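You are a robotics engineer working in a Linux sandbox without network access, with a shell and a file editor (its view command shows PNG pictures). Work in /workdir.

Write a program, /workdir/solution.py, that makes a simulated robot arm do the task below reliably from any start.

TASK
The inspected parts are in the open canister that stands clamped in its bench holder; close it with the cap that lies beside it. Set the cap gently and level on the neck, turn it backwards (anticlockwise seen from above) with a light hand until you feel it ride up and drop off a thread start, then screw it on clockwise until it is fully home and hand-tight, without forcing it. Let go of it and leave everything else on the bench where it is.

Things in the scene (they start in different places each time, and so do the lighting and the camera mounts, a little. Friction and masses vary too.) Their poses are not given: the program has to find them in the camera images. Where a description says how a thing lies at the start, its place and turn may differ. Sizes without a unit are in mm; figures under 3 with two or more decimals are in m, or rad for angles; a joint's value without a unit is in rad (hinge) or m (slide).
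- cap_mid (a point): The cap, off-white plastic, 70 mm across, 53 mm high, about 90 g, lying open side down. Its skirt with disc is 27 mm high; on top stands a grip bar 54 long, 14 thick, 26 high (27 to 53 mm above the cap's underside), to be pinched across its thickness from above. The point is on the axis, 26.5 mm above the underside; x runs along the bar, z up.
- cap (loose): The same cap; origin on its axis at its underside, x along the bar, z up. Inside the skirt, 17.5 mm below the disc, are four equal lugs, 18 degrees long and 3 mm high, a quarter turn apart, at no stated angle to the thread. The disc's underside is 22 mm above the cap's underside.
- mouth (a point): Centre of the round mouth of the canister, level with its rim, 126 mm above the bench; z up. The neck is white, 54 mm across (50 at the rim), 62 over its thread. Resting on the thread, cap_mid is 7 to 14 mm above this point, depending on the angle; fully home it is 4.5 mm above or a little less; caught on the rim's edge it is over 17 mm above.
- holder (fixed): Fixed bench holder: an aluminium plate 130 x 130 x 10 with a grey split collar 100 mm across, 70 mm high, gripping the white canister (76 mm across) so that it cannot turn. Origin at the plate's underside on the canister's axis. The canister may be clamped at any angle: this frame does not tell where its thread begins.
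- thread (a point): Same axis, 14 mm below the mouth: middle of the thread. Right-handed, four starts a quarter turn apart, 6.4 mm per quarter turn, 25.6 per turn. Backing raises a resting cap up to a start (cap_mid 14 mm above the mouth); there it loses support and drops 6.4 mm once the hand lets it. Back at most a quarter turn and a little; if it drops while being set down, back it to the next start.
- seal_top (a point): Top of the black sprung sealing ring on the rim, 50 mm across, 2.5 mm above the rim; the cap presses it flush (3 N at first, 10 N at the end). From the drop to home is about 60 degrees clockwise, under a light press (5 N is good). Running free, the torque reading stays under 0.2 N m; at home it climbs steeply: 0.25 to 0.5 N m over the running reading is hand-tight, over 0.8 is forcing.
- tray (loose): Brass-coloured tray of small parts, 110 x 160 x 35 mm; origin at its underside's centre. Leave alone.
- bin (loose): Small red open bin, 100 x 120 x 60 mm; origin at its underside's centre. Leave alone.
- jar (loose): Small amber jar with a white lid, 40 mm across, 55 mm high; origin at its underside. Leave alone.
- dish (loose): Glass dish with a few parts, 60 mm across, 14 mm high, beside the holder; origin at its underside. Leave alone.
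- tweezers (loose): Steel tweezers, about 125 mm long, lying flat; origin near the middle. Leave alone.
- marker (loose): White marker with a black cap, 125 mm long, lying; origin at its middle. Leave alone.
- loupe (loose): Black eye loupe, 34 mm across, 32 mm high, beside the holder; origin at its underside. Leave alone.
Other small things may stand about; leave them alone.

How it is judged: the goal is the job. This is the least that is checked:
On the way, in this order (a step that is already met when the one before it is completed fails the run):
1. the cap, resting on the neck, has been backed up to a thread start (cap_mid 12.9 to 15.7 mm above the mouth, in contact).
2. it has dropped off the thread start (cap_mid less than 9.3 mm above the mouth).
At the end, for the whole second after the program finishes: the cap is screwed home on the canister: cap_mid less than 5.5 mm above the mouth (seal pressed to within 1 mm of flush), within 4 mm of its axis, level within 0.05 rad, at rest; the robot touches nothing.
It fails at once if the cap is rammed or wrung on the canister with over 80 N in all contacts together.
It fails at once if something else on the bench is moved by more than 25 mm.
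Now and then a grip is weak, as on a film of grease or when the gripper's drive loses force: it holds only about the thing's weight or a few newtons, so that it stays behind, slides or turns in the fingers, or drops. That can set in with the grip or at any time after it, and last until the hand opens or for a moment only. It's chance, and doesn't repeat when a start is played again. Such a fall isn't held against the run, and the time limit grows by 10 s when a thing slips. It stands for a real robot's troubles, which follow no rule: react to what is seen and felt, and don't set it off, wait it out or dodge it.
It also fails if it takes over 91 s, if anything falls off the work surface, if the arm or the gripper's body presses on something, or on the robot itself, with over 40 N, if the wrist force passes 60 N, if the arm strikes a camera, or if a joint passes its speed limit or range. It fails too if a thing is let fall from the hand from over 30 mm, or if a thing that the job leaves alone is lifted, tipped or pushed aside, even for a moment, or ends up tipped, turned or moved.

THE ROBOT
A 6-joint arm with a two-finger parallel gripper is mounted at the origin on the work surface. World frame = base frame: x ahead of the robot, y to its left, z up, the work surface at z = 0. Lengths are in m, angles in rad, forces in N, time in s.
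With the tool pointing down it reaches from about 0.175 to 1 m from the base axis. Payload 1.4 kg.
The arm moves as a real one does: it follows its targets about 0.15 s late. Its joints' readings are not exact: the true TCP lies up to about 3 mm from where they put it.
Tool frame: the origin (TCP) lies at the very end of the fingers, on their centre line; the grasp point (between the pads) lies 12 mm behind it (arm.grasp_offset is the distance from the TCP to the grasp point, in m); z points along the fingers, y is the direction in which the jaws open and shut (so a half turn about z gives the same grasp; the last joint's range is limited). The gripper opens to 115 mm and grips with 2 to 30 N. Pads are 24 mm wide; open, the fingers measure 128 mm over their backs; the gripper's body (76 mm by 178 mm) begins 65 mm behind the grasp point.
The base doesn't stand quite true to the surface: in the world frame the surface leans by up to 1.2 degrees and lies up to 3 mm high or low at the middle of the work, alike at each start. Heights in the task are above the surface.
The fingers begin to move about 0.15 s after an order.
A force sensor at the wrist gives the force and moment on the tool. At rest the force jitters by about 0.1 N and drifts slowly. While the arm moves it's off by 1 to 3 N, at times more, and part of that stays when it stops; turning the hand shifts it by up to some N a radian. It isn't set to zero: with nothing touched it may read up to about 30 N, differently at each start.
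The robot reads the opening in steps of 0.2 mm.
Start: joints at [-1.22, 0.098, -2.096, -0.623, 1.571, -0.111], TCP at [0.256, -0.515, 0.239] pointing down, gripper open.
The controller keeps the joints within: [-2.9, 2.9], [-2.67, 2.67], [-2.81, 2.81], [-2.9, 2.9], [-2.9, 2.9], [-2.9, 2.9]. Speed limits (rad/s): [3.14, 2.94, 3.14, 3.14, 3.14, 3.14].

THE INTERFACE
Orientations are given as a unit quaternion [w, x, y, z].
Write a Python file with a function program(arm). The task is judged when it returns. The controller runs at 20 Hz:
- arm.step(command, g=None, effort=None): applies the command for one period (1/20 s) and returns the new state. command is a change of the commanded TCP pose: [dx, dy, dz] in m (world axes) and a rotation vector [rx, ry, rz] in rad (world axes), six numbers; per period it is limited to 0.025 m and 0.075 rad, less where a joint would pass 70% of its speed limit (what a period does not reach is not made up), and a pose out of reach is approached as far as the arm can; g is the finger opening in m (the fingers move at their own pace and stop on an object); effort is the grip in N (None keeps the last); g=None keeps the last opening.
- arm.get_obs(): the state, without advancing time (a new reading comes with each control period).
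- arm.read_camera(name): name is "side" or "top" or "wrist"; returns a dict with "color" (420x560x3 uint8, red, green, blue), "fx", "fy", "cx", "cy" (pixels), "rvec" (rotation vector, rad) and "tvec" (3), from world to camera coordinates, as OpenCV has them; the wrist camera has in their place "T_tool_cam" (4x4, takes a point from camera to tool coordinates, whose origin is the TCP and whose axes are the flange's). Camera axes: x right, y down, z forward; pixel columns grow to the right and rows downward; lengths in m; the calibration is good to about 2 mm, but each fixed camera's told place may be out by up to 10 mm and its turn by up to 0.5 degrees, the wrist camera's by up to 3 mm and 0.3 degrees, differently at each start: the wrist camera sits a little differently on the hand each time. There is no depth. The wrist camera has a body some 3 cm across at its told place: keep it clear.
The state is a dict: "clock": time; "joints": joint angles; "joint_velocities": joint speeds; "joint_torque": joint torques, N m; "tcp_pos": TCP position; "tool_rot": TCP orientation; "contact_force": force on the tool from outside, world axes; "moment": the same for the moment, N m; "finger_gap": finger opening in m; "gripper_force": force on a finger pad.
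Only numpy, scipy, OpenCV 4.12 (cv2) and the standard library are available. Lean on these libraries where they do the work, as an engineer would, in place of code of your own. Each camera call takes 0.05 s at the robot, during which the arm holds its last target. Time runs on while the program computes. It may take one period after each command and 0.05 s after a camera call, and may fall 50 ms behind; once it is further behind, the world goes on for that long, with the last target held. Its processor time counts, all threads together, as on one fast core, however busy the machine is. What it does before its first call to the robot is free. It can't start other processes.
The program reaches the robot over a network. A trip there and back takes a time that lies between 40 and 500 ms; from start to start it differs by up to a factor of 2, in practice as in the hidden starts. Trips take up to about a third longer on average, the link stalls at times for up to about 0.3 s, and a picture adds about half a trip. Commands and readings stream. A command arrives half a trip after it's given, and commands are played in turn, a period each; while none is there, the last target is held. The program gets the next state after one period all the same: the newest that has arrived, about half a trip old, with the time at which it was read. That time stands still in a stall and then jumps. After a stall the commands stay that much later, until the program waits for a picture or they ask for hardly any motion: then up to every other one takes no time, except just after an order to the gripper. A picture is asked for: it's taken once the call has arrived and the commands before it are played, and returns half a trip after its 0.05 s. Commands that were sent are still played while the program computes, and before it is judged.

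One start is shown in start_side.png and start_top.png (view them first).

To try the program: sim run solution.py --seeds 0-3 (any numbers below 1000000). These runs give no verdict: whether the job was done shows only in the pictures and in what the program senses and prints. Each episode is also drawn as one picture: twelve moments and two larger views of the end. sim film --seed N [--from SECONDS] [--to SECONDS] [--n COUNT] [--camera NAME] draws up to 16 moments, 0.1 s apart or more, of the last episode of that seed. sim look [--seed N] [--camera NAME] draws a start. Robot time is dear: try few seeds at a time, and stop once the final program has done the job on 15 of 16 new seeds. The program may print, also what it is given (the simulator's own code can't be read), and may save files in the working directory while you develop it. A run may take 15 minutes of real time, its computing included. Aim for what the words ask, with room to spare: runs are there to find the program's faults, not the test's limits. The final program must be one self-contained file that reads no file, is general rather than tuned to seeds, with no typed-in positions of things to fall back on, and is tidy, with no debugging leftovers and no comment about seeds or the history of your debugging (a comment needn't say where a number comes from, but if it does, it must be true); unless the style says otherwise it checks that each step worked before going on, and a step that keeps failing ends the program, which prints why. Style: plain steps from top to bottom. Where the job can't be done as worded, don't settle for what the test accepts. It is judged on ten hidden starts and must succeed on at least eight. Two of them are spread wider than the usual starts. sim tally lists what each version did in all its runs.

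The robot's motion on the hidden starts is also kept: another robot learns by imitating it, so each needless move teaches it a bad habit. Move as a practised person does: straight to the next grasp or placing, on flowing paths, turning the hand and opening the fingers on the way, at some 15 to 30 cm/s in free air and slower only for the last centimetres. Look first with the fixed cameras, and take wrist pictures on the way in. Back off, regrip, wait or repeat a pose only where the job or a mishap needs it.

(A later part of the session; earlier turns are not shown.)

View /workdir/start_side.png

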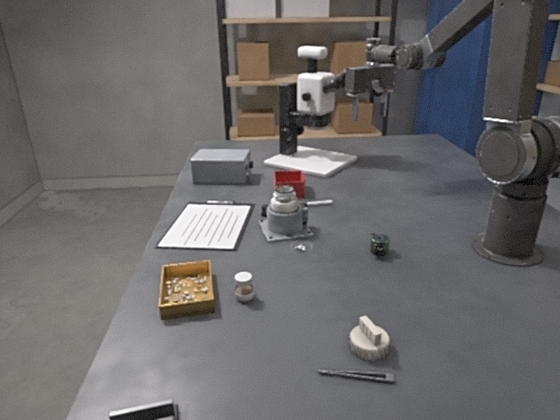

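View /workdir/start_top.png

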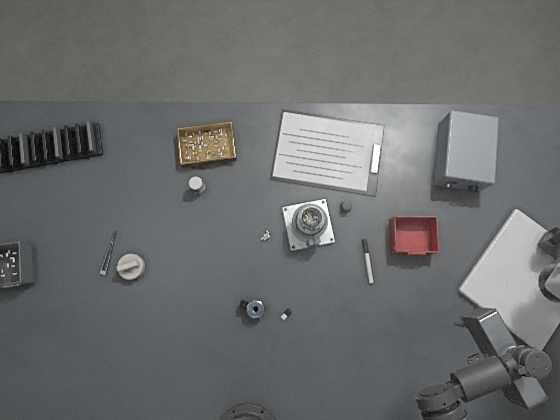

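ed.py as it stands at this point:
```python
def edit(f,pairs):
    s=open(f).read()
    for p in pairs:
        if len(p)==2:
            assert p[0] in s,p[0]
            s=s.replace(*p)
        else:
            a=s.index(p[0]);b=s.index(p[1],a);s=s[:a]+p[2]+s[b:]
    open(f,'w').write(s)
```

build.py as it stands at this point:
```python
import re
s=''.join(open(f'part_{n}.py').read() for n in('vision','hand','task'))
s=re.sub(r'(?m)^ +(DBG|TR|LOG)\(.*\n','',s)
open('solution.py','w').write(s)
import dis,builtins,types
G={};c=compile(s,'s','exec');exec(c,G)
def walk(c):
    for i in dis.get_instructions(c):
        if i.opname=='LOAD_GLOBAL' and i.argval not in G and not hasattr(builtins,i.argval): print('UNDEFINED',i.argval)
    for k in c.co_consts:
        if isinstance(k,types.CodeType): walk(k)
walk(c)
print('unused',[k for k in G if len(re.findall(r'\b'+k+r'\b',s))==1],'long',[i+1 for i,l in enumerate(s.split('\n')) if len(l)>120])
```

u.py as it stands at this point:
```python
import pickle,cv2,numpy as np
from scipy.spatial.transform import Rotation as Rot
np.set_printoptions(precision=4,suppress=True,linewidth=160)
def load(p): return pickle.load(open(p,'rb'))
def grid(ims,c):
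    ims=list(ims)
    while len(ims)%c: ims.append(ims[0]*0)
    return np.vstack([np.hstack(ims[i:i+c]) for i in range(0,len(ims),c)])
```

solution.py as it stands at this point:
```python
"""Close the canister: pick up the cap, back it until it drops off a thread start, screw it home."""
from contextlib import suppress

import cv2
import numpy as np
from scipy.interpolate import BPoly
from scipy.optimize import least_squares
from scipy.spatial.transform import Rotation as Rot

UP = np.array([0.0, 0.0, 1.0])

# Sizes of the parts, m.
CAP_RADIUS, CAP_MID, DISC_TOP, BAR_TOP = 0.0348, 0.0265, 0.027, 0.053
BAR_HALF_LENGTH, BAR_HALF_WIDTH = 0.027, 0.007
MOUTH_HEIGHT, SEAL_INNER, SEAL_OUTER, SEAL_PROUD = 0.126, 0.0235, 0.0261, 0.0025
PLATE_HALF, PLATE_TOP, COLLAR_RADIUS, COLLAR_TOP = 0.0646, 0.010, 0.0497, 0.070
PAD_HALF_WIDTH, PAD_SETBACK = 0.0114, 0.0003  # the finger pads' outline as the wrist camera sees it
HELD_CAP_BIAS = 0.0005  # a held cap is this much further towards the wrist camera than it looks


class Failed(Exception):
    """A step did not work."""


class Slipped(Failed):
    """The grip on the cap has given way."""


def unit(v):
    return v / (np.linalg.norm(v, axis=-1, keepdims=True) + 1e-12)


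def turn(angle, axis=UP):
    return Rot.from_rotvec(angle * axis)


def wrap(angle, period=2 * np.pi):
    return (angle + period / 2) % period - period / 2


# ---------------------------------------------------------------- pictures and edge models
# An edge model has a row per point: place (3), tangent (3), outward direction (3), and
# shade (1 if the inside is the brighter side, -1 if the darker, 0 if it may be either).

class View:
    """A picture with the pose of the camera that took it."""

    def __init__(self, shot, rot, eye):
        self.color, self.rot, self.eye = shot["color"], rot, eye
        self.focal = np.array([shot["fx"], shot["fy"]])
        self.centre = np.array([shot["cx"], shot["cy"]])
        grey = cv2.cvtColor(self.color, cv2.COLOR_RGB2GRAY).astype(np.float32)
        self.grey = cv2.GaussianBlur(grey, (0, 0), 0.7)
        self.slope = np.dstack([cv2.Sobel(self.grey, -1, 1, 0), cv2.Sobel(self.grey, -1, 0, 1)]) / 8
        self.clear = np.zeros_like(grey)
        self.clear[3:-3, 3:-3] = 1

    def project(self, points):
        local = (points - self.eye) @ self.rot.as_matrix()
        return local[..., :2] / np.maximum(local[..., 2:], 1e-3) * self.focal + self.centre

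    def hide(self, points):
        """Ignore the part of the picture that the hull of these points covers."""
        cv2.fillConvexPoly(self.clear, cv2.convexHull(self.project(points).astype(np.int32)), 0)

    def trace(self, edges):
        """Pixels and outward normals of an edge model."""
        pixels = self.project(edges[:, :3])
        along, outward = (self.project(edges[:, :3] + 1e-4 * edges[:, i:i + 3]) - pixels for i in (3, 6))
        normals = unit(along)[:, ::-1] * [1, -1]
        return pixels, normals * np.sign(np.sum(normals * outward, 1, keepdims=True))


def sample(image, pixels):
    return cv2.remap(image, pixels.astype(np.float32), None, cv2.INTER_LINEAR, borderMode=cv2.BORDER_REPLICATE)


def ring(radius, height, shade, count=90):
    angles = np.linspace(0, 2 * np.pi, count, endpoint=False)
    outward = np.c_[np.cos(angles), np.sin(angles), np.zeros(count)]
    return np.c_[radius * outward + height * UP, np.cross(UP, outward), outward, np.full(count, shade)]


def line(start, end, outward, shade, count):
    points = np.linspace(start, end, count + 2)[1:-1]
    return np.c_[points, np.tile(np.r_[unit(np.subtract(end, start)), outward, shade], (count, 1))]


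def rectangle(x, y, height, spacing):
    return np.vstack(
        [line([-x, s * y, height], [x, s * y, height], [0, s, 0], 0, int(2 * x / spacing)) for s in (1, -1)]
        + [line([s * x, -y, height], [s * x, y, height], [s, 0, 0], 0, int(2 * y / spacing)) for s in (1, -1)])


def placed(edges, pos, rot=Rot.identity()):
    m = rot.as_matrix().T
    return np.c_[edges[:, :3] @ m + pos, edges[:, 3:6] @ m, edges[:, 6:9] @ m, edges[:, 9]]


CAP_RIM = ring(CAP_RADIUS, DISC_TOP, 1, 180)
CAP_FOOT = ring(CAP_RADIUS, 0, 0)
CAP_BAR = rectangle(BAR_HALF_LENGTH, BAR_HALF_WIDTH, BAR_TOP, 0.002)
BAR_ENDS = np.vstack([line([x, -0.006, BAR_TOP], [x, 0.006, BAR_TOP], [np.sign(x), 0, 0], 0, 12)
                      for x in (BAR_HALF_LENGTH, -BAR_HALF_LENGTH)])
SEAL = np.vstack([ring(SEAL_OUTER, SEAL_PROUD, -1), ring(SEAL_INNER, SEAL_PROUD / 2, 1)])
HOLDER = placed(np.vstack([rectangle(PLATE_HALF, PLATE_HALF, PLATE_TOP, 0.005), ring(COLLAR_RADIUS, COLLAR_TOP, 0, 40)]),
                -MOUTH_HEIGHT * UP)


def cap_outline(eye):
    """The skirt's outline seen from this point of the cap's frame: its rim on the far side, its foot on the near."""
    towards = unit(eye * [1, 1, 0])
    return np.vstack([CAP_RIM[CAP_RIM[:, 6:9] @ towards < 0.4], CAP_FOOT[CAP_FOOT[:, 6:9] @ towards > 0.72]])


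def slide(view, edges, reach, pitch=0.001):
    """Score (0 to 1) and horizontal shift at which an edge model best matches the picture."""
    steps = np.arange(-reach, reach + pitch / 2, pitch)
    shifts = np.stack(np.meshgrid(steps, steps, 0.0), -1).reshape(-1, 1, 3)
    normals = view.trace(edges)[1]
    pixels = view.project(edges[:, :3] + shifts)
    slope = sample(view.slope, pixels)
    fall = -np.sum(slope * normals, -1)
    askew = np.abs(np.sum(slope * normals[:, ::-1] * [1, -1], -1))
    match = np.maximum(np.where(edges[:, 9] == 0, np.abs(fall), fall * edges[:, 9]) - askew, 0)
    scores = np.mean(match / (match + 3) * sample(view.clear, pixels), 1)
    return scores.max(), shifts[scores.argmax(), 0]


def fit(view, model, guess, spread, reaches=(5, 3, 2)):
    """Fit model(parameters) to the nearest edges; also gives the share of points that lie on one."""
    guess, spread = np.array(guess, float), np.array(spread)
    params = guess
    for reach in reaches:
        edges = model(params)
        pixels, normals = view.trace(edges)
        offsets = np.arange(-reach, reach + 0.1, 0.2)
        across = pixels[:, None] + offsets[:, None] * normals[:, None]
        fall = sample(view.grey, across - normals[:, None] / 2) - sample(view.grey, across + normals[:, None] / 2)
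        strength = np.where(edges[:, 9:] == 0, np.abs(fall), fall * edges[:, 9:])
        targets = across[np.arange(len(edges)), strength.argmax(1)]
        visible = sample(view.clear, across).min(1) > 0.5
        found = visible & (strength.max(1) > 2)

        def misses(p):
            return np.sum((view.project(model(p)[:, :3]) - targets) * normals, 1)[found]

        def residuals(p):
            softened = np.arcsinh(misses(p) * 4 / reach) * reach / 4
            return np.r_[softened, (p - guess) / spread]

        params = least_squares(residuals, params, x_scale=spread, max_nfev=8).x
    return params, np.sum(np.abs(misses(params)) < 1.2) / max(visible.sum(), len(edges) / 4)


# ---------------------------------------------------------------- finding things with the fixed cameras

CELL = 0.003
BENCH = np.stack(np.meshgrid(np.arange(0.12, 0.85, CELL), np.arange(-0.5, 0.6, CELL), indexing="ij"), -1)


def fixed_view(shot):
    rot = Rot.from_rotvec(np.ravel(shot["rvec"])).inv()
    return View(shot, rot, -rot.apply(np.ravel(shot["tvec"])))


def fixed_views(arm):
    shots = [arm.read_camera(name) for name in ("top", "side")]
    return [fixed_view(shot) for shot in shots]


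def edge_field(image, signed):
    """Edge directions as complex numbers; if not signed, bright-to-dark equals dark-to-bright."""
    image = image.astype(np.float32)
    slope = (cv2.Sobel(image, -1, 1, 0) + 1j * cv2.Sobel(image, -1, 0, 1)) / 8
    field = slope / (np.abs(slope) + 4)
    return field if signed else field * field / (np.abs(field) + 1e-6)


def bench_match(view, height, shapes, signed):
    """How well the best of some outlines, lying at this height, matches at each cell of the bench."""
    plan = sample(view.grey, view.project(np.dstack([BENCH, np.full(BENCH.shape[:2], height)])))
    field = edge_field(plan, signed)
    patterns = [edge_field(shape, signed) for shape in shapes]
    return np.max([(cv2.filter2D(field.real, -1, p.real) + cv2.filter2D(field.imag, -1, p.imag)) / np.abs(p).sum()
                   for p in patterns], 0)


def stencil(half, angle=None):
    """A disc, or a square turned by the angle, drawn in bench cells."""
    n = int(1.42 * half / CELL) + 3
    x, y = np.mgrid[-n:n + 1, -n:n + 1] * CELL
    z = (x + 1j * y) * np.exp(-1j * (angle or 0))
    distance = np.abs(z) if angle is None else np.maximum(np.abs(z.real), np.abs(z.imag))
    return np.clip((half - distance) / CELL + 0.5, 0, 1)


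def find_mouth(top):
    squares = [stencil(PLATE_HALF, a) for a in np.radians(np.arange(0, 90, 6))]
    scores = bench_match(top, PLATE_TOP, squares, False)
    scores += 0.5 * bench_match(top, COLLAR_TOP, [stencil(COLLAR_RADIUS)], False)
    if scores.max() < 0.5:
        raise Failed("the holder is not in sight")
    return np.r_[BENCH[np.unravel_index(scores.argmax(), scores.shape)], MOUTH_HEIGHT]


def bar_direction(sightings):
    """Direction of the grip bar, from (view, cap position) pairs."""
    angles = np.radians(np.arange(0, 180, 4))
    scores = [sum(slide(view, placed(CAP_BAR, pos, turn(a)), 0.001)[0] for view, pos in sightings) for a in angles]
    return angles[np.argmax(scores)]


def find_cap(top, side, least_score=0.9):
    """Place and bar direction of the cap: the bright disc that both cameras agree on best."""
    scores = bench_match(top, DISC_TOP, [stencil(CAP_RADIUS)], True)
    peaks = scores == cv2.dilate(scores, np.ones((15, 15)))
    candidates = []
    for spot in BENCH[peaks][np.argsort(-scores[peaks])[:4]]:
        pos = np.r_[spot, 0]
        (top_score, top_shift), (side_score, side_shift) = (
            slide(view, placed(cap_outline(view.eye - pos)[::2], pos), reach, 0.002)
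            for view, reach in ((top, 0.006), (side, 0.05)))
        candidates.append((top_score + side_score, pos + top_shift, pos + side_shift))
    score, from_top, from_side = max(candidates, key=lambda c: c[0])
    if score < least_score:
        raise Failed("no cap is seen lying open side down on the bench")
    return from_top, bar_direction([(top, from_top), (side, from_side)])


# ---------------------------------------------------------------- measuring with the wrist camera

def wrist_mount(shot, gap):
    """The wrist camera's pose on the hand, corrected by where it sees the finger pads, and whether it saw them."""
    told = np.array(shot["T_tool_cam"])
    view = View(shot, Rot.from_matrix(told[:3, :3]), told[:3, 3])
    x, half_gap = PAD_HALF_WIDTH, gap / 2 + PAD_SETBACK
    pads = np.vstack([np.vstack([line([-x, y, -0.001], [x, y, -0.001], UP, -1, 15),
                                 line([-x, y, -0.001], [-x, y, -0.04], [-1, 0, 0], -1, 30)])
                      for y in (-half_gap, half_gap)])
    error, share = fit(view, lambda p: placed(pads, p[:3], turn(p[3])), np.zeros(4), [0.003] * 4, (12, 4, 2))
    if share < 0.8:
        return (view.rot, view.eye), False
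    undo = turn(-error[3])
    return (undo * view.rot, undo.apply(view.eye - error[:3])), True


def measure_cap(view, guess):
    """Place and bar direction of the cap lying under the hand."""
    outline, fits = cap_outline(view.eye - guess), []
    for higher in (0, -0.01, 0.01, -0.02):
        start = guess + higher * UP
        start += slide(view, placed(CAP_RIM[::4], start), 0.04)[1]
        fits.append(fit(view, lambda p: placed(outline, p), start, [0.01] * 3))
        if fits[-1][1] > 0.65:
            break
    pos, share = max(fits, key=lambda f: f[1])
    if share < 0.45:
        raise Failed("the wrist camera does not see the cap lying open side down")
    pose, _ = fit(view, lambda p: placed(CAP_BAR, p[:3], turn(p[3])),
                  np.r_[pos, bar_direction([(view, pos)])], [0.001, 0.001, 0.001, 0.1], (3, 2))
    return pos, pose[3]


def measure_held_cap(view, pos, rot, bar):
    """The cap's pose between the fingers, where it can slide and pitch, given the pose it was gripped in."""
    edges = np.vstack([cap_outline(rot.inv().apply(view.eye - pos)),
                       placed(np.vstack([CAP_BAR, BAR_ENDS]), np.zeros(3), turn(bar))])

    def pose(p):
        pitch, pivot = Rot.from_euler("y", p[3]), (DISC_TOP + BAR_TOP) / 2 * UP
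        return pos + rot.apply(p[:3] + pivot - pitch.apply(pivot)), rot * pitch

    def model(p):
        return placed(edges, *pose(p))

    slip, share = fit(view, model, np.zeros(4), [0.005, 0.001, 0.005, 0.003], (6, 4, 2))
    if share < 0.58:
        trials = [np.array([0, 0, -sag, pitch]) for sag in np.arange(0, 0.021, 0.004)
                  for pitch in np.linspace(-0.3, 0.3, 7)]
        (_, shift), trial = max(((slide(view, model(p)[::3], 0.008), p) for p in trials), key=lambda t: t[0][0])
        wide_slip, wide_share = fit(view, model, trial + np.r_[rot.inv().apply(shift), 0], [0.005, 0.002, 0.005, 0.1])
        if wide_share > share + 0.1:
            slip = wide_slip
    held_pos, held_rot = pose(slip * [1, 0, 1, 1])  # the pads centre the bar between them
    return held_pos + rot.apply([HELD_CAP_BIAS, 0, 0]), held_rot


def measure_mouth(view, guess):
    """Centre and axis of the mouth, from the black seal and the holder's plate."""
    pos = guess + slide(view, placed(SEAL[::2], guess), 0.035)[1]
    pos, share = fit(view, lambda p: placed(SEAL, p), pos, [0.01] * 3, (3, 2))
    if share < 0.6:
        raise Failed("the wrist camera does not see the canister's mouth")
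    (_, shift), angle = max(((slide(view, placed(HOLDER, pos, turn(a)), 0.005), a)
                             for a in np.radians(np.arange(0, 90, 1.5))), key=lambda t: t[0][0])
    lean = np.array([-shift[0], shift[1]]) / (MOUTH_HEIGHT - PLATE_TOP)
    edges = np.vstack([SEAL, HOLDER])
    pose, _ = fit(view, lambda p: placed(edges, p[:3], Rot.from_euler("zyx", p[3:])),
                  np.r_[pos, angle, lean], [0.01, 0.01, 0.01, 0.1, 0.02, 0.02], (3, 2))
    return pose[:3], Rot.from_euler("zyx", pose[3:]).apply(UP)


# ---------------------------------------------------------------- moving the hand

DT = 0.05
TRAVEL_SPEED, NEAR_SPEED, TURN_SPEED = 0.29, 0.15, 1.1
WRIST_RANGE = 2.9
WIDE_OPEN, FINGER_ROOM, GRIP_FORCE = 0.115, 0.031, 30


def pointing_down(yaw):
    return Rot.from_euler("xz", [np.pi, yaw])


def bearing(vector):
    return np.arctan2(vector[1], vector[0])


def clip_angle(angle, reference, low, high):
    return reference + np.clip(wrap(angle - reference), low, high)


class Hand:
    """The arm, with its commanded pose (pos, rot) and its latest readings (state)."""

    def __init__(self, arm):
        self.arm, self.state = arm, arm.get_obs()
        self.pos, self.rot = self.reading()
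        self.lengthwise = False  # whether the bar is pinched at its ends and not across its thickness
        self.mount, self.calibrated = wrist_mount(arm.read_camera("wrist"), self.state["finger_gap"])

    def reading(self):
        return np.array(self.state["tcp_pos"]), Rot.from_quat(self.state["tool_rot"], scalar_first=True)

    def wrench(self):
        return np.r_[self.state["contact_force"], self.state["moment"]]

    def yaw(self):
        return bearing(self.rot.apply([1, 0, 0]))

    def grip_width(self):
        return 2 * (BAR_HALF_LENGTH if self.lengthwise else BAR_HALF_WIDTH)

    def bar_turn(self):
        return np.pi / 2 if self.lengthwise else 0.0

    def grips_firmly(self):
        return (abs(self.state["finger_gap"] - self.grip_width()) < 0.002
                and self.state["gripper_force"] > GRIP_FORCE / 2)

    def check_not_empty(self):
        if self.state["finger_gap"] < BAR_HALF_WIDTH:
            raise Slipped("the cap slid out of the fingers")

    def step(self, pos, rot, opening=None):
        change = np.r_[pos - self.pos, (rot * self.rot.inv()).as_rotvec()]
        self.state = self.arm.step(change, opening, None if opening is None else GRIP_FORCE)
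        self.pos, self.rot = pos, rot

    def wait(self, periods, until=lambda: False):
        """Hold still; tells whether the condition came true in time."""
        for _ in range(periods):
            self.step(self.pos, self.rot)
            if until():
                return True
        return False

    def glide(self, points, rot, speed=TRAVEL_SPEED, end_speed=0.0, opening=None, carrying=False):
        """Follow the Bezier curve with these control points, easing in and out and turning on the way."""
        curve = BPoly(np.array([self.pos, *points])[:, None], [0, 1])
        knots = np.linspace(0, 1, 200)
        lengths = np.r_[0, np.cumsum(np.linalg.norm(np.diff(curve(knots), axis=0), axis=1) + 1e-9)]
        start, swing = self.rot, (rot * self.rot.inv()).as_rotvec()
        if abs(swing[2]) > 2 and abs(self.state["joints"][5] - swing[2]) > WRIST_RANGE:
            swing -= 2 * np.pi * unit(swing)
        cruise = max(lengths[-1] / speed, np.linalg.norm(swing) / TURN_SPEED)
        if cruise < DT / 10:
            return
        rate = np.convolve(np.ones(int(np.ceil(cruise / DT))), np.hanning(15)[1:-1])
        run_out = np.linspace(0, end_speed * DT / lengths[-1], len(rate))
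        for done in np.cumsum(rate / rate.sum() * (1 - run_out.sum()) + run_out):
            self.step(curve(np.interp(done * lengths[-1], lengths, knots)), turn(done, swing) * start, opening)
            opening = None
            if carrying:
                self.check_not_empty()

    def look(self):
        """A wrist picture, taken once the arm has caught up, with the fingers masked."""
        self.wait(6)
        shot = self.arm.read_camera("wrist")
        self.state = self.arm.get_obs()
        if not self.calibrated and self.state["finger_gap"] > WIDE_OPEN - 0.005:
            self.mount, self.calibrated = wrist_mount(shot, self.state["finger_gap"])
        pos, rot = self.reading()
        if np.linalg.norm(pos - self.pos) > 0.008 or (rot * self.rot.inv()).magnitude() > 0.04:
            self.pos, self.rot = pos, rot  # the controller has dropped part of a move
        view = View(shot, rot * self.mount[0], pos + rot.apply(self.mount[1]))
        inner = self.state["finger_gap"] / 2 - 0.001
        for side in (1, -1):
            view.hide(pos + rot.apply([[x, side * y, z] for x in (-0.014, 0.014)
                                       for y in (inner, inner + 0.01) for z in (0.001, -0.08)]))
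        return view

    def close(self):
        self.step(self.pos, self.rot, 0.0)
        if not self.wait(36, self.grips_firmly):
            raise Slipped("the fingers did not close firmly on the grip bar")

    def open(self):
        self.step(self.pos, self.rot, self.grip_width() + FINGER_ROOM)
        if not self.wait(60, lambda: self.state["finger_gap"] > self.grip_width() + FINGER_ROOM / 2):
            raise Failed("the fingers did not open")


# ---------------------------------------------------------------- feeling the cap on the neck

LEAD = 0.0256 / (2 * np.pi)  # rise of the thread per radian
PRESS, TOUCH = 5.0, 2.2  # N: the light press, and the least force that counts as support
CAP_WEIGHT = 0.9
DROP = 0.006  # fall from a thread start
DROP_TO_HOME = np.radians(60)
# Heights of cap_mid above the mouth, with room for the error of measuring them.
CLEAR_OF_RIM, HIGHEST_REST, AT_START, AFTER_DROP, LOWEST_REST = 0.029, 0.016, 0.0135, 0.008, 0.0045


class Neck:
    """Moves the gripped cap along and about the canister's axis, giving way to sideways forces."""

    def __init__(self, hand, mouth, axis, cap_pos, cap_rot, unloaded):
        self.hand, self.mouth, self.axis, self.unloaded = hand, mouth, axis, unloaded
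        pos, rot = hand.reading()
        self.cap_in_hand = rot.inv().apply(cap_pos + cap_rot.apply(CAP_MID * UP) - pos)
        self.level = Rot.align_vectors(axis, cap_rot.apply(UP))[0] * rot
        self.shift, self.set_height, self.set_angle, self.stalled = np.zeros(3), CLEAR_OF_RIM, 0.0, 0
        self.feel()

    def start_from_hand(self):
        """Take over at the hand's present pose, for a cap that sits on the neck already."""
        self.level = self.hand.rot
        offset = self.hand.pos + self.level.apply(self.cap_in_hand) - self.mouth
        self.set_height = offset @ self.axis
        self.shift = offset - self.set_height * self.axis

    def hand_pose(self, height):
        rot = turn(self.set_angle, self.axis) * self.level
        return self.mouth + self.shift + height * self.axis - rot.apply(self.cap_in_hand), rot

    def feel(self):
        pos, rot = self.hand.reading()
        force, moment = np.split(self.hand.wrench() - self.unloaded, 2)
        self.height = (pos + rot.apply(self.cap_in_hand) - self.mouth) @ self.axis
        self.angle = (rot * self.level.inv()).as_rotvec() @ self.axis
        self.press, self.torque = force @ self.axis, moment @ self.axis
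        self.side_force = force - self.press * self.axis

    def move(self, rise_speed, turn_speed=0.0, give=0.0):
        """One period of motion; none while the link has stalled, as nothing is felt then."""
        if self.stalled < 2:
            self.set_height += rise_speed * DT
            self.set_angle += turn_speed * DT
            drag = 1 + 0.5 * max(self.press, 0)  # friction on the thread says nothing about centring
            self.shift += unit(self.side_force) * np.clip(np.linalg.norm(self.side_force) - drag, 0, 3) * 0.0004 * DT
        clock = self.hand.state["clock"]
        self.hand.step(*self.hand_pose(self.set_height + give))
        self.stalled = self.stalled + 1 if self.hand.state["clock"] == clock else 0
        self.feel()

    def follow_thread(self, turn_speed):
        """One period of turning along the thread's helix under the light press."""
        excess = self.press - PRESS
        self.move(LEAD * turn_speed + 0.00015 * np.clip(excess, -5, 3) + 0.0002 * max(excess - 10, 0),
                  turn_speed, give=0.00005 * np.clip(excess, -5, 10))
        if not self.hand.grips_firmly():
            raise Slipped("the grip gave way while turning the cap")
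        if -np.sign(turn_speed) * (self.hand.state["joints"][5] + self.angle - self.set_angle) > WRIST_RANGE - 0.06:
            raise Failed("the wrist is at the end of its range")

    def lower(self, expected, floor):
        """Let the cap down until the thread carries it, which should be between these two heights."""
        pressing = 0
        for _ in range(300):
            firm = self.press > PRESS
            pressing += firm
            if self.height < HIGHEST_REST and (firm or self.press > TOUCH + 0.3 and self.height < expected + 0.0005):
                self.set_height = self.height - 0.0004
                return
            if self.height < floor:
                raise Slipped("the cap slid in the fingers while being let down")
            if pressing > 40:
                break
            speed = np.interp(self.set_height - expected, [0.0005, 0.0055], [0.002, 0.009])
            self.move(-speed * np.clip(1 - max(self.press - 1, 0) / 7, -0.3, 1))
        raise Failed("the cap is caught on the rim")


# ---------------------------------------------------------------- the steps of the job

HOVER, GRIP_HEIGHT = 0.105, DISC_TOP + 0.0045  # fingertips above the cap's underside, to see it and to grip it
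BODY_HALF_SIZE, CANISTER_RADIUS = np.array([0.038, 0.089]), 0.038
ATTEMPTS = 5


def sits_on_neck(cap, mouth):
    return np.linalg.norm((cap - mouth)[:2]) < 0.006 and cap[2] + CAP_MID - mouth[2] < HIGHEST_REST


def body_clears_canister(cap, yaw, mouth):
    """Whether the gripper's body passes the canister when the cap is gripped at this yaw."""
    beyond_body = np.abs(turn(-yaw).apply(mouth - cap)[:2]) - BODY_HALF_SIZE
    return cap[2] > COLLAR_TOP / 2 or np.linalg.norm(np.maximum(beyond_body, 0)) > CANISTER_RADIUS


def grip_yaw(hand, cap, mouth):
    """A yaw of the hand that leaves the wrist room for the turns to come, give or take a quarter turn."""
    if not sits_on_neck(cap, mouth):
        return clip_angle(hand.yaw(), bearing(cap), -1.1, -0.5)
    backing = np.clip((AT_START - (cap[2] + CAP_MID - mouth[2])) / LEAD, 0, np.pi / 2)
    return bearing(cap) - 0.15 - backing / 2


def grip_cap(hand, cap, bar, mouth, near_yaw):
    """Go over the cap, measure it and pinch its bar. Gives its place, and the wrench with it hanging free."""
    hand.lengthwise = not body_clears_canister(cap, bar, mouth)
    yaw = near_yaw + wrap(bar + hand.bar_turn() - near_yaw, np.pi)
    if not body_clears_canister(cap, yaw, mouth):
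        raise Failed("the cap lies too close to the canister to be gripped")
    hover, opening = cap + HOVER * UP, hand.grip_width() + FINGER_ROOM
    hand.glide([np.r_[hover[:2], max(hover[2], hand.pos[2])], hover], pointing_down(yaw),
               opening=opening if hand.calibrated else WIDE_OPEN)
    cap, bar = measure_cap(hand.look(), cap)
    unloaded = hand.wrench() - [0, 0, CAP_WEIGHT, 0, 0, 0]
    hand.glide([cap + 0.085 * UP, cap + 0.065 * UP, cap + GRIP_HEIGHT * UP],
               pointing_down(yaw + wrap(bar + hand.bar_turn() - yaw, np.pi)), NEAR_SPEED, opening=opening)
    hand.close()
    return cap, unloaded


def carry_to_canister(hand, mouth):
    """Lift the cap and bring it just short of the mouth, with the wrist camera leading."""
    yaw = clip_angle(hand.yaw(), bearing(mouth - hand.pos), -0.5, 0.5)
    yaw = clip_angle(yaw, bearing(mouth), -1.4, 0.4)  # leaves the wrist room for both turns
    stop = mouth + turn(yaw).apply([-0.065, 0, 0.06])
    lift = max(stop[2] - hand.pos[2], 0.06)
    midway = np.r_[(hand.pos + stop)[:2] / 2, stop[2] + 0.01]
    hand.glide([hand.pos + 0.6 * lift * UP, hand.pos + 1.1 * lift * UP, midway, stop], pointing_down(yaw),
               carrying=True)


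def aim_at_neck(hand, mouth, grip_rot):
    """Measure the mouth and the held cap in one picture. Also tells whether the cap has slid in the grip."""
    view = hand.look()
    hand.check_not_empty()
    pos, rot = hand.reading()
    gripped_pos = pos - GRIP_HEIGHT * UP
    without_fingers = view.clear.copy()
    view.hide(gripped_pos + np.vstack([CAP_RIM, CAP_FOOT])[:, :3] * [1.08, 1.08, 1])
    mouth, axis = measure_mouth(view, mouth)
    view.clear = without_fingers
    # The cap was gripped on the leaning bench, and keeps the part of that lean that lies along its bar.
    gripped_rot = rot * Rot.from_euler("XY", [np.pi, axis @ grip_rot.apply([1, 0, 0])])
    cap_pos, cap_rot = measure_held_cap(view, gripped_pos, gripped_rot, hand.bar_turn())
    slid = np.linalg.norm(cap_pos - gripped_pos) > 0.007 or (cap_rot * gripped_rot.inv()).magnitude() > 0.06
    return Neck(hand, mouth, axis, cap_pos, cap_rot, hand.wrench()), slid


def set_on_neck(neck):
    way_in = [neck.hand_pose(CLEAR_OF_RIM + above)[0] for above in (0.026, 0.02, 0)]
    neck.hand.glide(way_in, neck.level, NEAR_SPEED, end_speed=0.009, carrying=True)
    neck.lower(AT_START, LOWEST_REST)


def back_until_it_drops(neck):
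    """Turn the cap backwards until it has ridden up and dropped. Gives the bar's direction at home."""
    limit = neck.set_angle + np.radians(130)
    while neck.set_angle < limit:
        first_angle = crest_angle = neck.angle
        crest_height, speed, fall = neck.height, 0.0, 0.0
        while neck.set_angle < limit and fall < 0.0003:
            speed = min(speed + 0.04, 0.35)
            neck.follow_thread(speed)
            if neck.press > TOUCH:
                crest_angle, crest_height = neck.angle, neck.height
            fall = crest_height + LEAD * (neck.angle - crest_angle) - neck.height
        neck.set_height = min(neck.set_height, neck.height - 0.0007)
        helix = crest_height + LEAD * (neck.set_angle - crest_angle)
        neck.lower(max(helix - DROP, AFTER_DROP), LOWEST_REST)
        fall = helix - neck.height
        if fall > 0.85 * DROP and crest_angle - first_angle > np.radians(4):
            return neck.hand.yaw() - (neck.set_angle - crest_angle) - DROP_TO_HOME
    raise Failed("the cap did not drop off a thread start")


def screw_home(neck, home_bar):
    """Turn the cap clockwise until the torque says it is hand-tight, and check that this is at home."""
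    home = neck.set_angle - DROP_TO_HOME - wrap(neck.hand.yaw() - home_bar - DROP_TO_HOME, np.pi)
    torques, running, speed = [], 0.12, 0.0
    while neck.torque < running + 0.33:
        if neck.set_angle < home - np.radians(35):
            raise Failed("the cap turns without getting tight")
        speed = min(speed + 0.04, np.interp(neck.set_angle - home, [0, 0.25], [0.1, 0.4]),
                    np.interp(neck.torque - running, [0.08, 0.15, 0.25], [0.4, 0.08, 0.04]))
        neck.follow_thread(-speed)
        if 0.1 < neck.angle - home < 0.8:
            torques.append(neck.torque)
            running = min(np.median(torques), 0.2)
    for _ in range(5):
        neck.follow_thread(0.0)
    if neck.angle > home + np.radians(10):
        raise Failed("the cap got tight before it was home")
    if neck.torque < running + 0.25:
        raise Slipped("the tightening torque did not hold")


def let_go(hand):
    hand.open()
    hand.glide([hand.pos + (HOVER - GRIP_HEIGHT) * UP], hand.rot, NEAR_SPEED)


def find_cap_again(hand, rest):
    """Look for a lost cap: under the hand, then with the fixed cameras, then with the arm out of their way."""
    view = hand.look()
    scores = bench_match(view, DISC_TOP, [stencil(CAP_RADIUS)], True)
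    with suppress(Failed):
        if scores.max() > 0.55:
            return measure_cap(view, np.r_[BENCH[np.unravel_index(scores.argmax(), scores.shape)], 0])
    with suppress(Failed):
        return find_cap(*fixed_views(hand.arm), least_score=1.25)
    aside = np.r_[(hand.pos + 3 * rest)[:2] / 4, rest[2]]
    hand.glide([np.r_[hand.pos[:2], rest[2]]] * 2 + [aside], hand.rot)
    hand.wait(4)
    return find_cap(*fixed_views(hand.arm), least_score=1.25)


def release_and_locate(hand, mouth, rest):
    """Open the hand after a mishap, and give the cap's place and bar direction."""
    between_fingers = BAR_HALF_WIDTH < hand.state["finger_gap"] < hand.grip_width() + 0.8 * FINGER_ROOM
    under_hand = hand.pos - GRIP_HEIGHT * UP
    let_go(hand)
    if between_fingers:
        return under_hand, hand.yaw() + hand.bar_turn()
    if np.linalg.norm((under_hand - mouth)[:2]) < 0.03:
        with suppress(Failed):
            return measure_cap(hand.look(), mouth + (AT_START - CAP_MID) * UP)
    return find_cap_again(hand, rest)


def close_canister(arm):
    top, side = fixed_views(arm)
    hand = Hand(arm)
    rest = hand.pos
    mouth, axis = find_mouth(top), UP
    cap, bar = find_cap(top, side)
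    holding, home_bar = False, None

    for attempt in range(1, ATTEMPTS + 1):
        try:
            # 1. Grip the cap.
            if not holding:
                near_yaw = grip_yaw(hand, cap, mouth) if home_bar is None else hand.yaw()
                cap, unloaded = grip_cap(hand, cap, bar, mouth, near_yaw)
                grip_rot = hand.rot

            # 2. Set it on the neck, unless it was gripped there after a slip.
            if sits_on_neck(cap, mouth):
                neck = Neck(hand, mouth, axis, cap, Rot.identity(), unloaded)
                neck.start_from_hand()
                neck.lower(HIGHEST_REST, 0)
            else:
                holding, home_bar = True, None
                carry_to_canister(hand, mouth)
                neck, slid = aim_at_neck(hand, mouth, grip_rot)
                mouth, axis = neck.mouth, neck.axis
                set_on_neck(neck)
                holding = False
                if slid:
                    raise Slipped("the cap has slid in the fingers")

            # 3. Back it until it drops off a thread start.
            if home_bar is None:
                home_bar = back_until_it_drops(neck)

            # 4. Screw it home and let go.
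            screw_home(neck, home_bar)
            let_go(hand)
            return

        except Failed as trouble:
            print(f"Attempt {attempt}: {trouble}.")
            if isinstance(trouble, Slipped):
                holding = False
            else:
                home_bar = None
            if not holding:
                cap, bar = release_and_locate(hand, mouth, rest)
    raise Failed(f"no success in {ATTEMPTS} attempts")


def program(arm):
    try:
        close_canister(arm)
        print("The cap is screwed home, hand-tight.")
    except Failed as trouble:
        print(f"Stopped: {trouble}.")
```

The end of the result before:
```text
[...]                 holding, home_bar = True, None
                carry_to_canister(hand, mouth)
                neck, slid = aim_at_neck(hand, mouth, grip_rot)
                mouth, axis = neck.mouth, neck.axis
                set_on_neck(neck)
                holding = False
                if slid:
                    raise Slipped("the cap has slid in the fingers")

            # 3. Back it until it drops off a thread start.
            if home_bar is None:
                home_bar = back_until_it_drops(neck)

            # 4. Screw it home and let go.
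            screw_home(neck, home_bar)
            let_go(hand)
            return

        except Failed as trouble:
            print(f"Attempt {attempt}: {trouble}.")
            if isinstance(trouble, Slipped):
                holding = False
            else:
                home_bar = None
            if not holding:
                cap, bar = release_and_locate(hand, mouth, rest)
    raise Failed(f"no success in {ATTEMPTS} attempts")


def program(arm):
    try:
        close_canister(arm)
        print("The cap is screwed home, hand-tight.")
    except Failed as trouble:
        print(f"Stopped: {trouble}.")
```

```bash
cd /workdir; python3 - <<'E'
from ed import edit
edit('part_task.py',[("np.radians(35)","np.radians(22)"),("return neck.hand.yaw() -","return neck.hand.bar_yaw() -"),("wrap(neck.hand.yaw() - home_bar","wrap(neck.hand.bar_yaw() - home_bar"),("under_hand, hand.yaw() + hand.bar_turn()","under_hand, hand.bar_yaw()"),("that lies along its bar","that the pads do not square up")])
edit('part_hand.py',[("    def grips_firmly","    def bar_yaw(self):\n        return self.yaw() + self.bar_turn()\n\n    def grips_firmly")])
edit('part_vision.py',[("0.005), ring(COLLAR_RADIUS, COLLAR_TOP, 0, 40)]),\n                -MOUTH","0.005),\n                           ring(COLLAR_RADIUS, COLLAR_TOP, 0, 40)]), -MOUTH"),("# Sizes of the parts, m.","# Sizes of the parts in m, taken to the edges that the cameras see.")])
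E
python3 build.py; sim run solution.py --seeds 500-507 | tee fin1.txt | grep -v drawn | sed 's/(forces.*limit)//'
```

```text
unused ['program'] long []
seed 500: ran (30.22 s, 0.53 s of it while the program computed)
  peaks : {'wrist_N': 13.28, 'joint_speed': 0.3}
  printed:
    The cap is screwed home, hand-tight.
seed 501: ran (30.72 s, 0.54 s of it while the program computed)
  peaks : {'wrist_N': 8.28, 'joint_speed': 0.25}
  printed:
    The cap is screwed home, hand-tight.
seed 502: ran (31.71 s, 0.53 s of it while the program computed)
  peaks : {'wrist_N': 4.35, 'joint_speed': 0.22}
  printed:
    The cap is screwed home, hand-tight.
seed 503: ran (28.42 s, 0.53 s of it while the program computed)
  peaks : {'wrist_N': 9.7, 'joint_speed': 0.23}
  printed:
    The cap is screwed home, hand-tight.
seed 504: ran (28.8 s, 0.53 s of it while the program computed)
  peaks : {'wrist_N': 8.91, 'joint_speed': 0.21}
  printed:
    The cap is screwed home, hand-tight.
seed 505: ran (35.58 s, 0.54 s of it while the program computed)
  peaks : {'wrist_N': 17.47, 'joint_speed': 0.22}
  printed:
    Attempt 1: the grip gave way while turning the cap.
    The cap is screwed home, hand-tight.
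seed 506: ran (39.73 s, 0.62 s of it while the program computed)
  peaks : {'wrist_N': 12.05, 'joint_speed': 0.22}
  printed:
    Attempt 1: the cap slid out of the fingers.
    The cap is screwed home, hand-tight.
seed 507: ran (28.53 s, 0.51 s of it while the program computed)
  peaks : {'wrist_N': 12.33, 'joint_speed': 0.26}
  printed:
    The cap is screwed home, hand-tight.
8 run
```

```bash
cd /workdir; sim run solution.py --seeds 508-515 | tee fin2.txt | grep -v drawn | sed 's/(forces.*limit)//'; python3 - <<'E'
from u import *;import re
F=re.findall(r'/workdir/pics/film\S+png',open('fin1.txt').read()+open('fin2.txt').read());print(F)
cv2.imwrite('pics/f.png',grid([cv2.imread(f)[675:,60:540] for f in F],4))
cv2.imwrite('pics/f2.png',grid([cv2.imread(f)[775:1045,660:1110] for f in F],4))
E
```

View /workdir/pics/f.png

View /workdir/pics/f2.png

```text
seed 508: ran (30.94 s, 0.52 s of it while the program computed)
  peaks : {'wrist_N': 9.61, 'joint_speed': 0.31}
  printed:
    The cap is screwed home, hand-tight.
seed 509: ran (33.44 s, 0.65 s of it while the program computed)
  peaks : {'wrist_N': 11.31, 'joint_speed': 0.28}
  printed:
    Attempt 1: the cap slid out of the fingers.
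    The cap is screwed home, hand-tight.
seed 510: ran (25.9 s, 0.5 s of it while the program computed)
  peaks : {'wrist_N': 8.6, 'joint_speed': 0.26}
  printed:
    The cap is screwed home, hand-tight.
seed 511: ran (35.8 s, 0.62 s of it while the program computed)
  peaks : {'wrist_N': 8.85, 'joint_speed': 0.31}
  printed:
    Attempt 1: the cap slid out of the fingers.
    The cap is screwed home, hand-tight.
seed 512: ran (27.77 s, 0.52 s of it while the program computed)
  peaks : {'wrist_N': 8.77, 'joint_speed': 0.23}
  printed:
    The cap is screwed home, hand-tight.
seed 513: ran (28.62 s, 0.49 s of it while the program computed)
  peaks : {'wrist_N': 8.87, 'joint_speed': 0.22}
  printed:
    The cap is screwed home, hand-tight.
seed 514: ran (31.51 s, 0.53 s of it while the program computed)
  peaks : {'wrist_N': 9.92, 'joint_speed': 0.29}
  printed:
    The cap is screwed home, hand-tight.
seed 515: ran (29.42 s, 0.51 s of it while the program computed)
  peaks : {'wrist_N': 9.18, 'joint_speed': 0.25}
  printed:
    The cap is screwed home, hand-tight.
8 run
['/workdir/pics/film_116_500.png', '/workdir/pics/film_116_501.png', '/workdir/pics/film_116_502.png', '/workdir/pics/film_116_503.png', '/workdir/pics/film_116_504.png', '/workdir/pics/film_116_505.png', '/workdir/pics/film_116_506.png', '/workdir/pics/film_116_507.png', '/workdir/pics/film_124_508.png', '/workdir/pics/film_124_509.png', '/workdir/pics/film_124_510.png', '/workdir/pics/film_124_511.png', '/workdir/pics/film_124_512.png', '/workdir/pics/film_124_513.png', '/workdir/pics/film_124_514.png', '/workdir/pics/film_124_515.png']
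```

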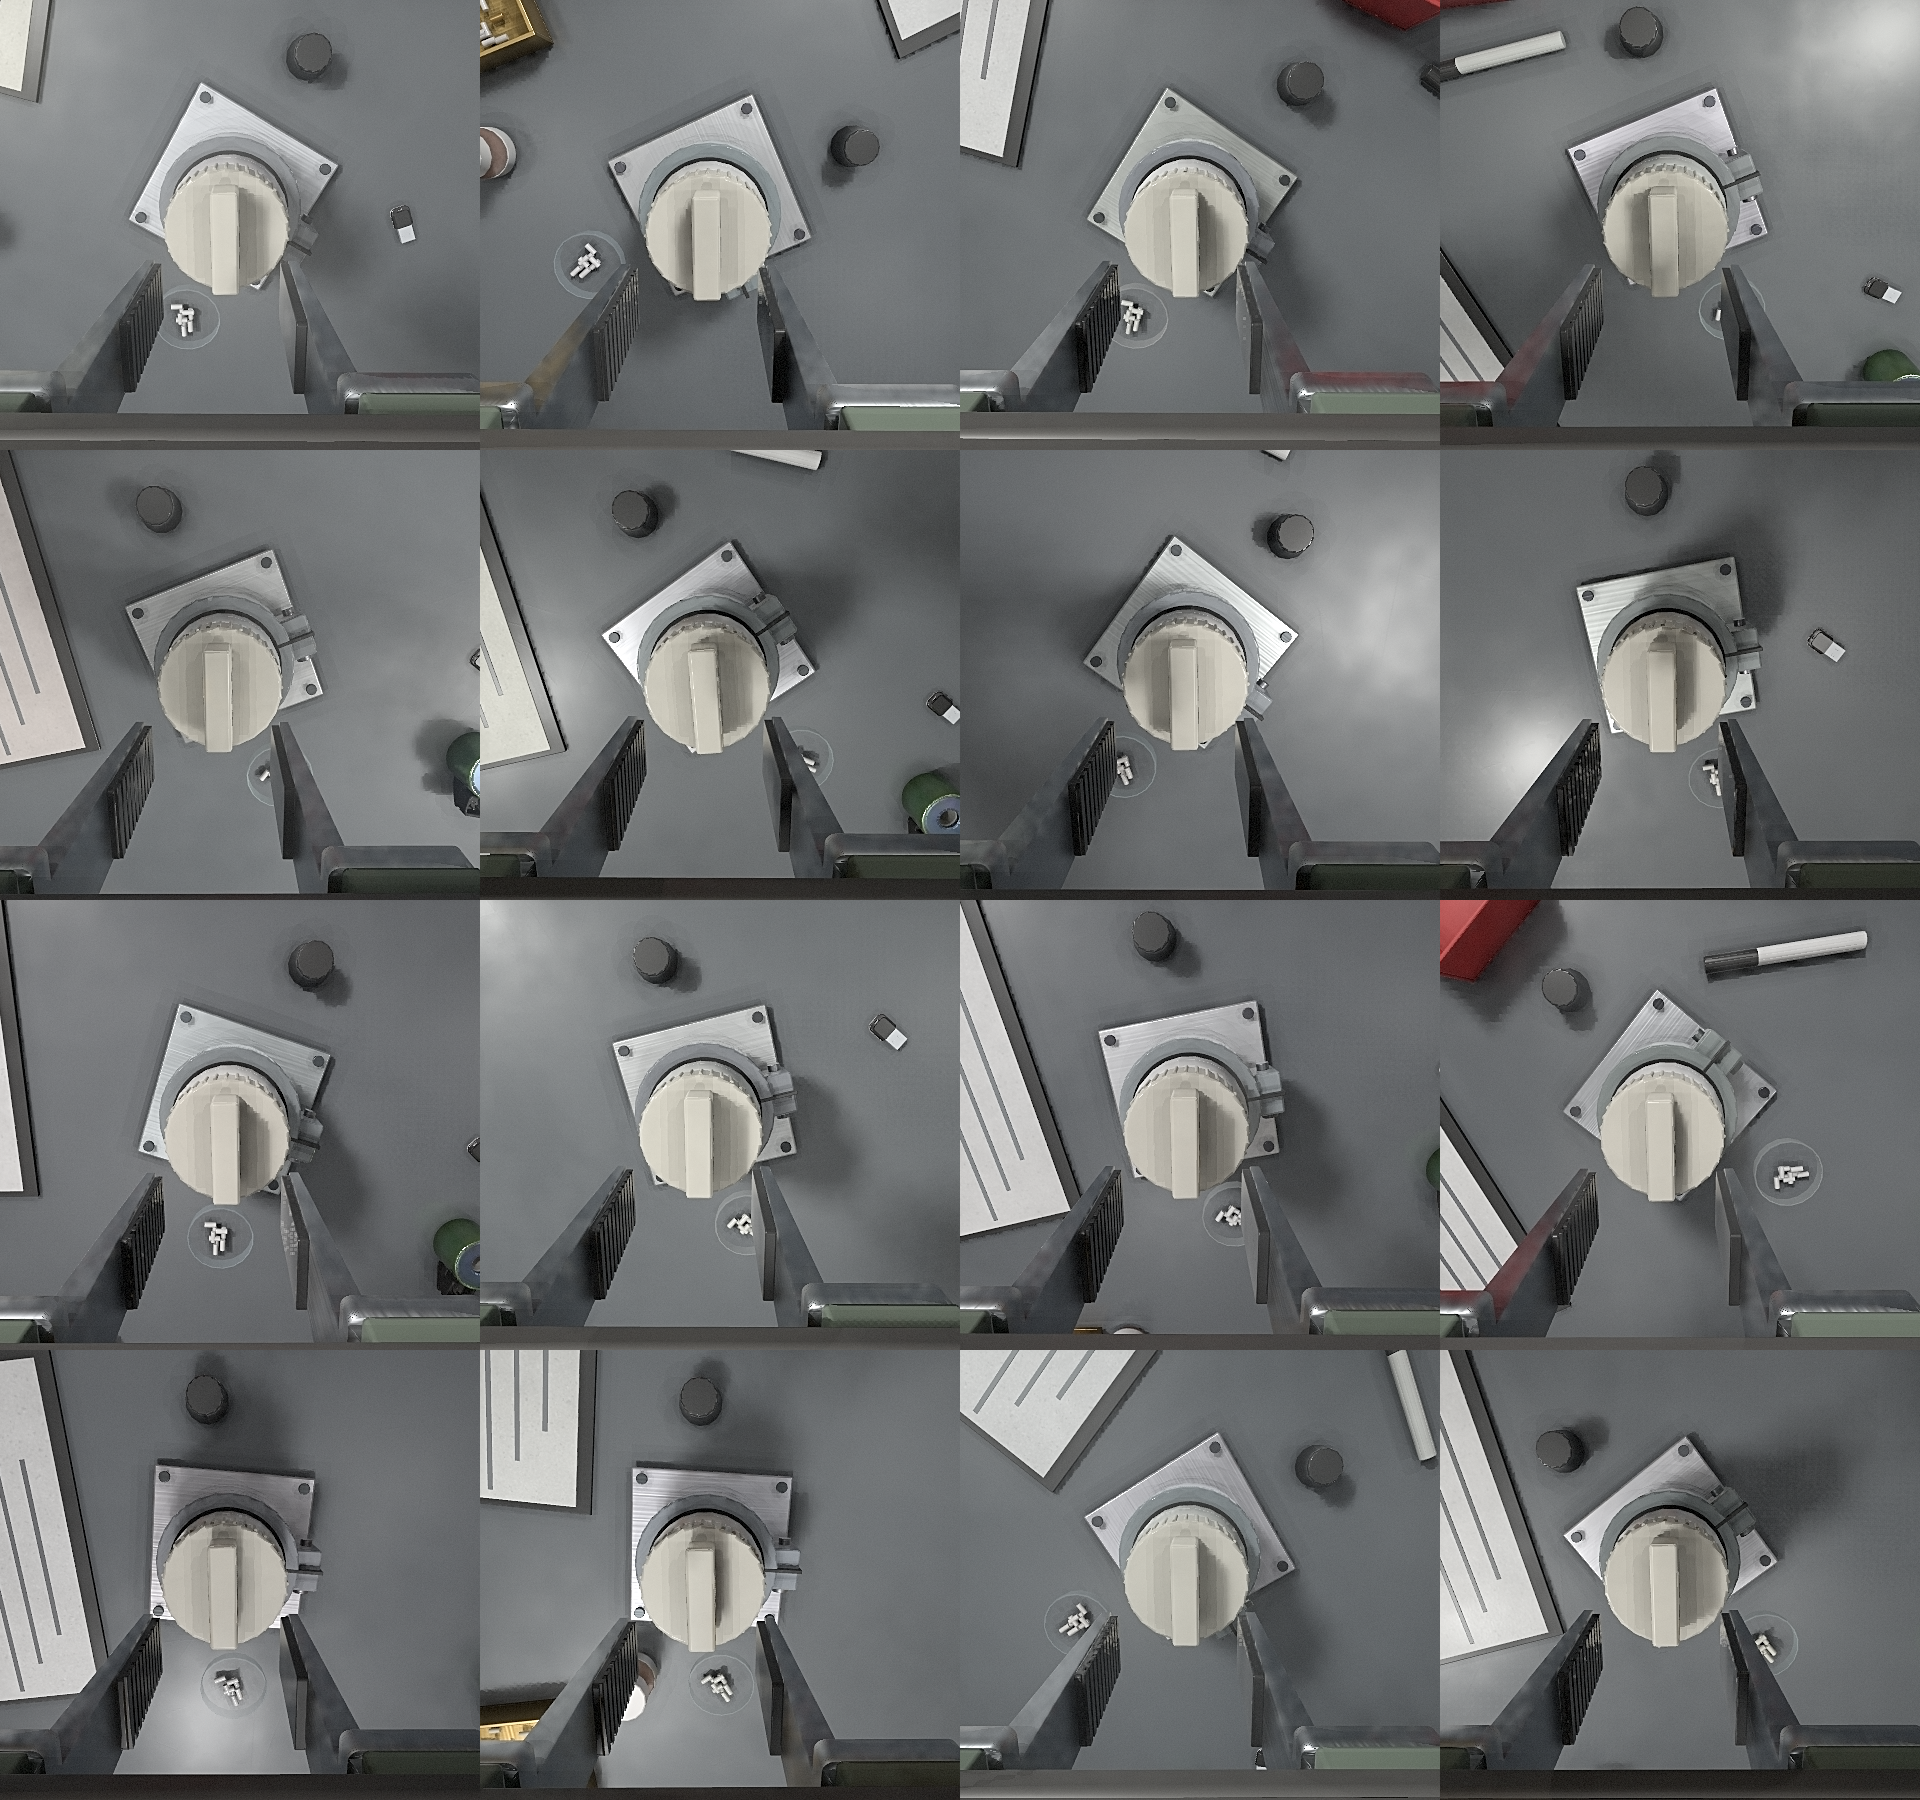

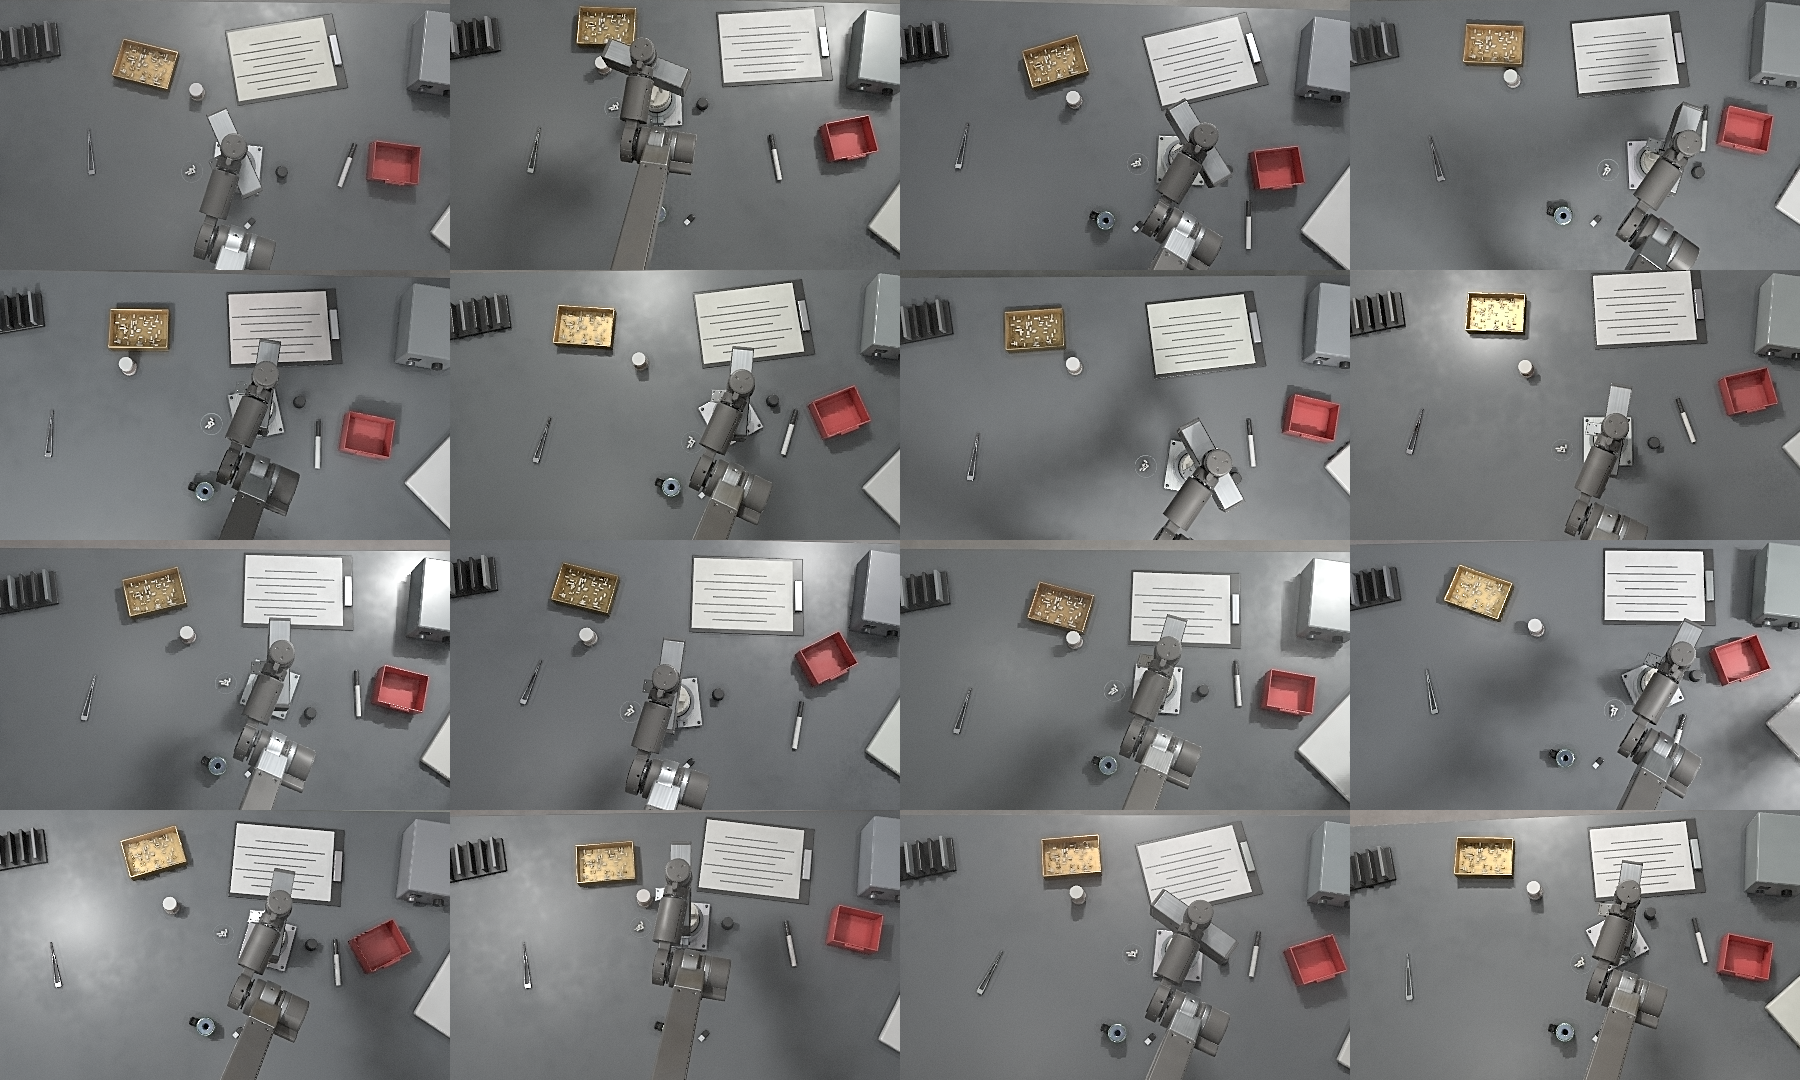

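```bash
cd /workdir; grep -nE 'DBG|TR\(|LOG|seed|pickle|[^.f ]open\(' solution.py; wc -l solution.py; sim tally | tail -8
```

```text
707 solution.py
version 7, dev.py: 8 runs, on seeds 4-11; peak wrist force 59 N, highest fall 28 mm, largest shift of a thing to be left alone 0 mm
version 8, dev.py: 8 runs, on seeds 5-6,11-16; peak wrist force 11 N, highest fall 0 mm, largest shift of a thing to be left alone 0 mm
version 9, dev.py: 4 runs, on seeds 20-23; peak wrist force 60 N, highest fall 107 mm, largest shift of a thing to be left alone 5 mm
version 10, dev.py: 4 runs, on seeds 20,22,24-25; peak wrist force 10 N, highest fall 100 mm, largest shift of a thing to be left alone 0 mm
version 11, dev.py: 2 runs, on seeds 142,147; peak wrist force 52 N, highest fall 0 mm, largest shift of a thing to be left alone 0 mm
version 12, dev.py: 7 runs, on seeds 30-35,147; peak wrist force 14 N, highest fall 0 mm, largest shift of a thing to be left alone 0 mm
version 13, dev.py: 1 runs, on seeds 34; peak wrist force 8 N, highest fall 0 mm, largest shift of a thing to be left alone 0 mm
version 14, solution.py as it stands: 16 runs, on seeds 500-515; peak wrist force 18 N, highest fall 0 mm, largest shift of a thing to be left alone 0 mm
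```

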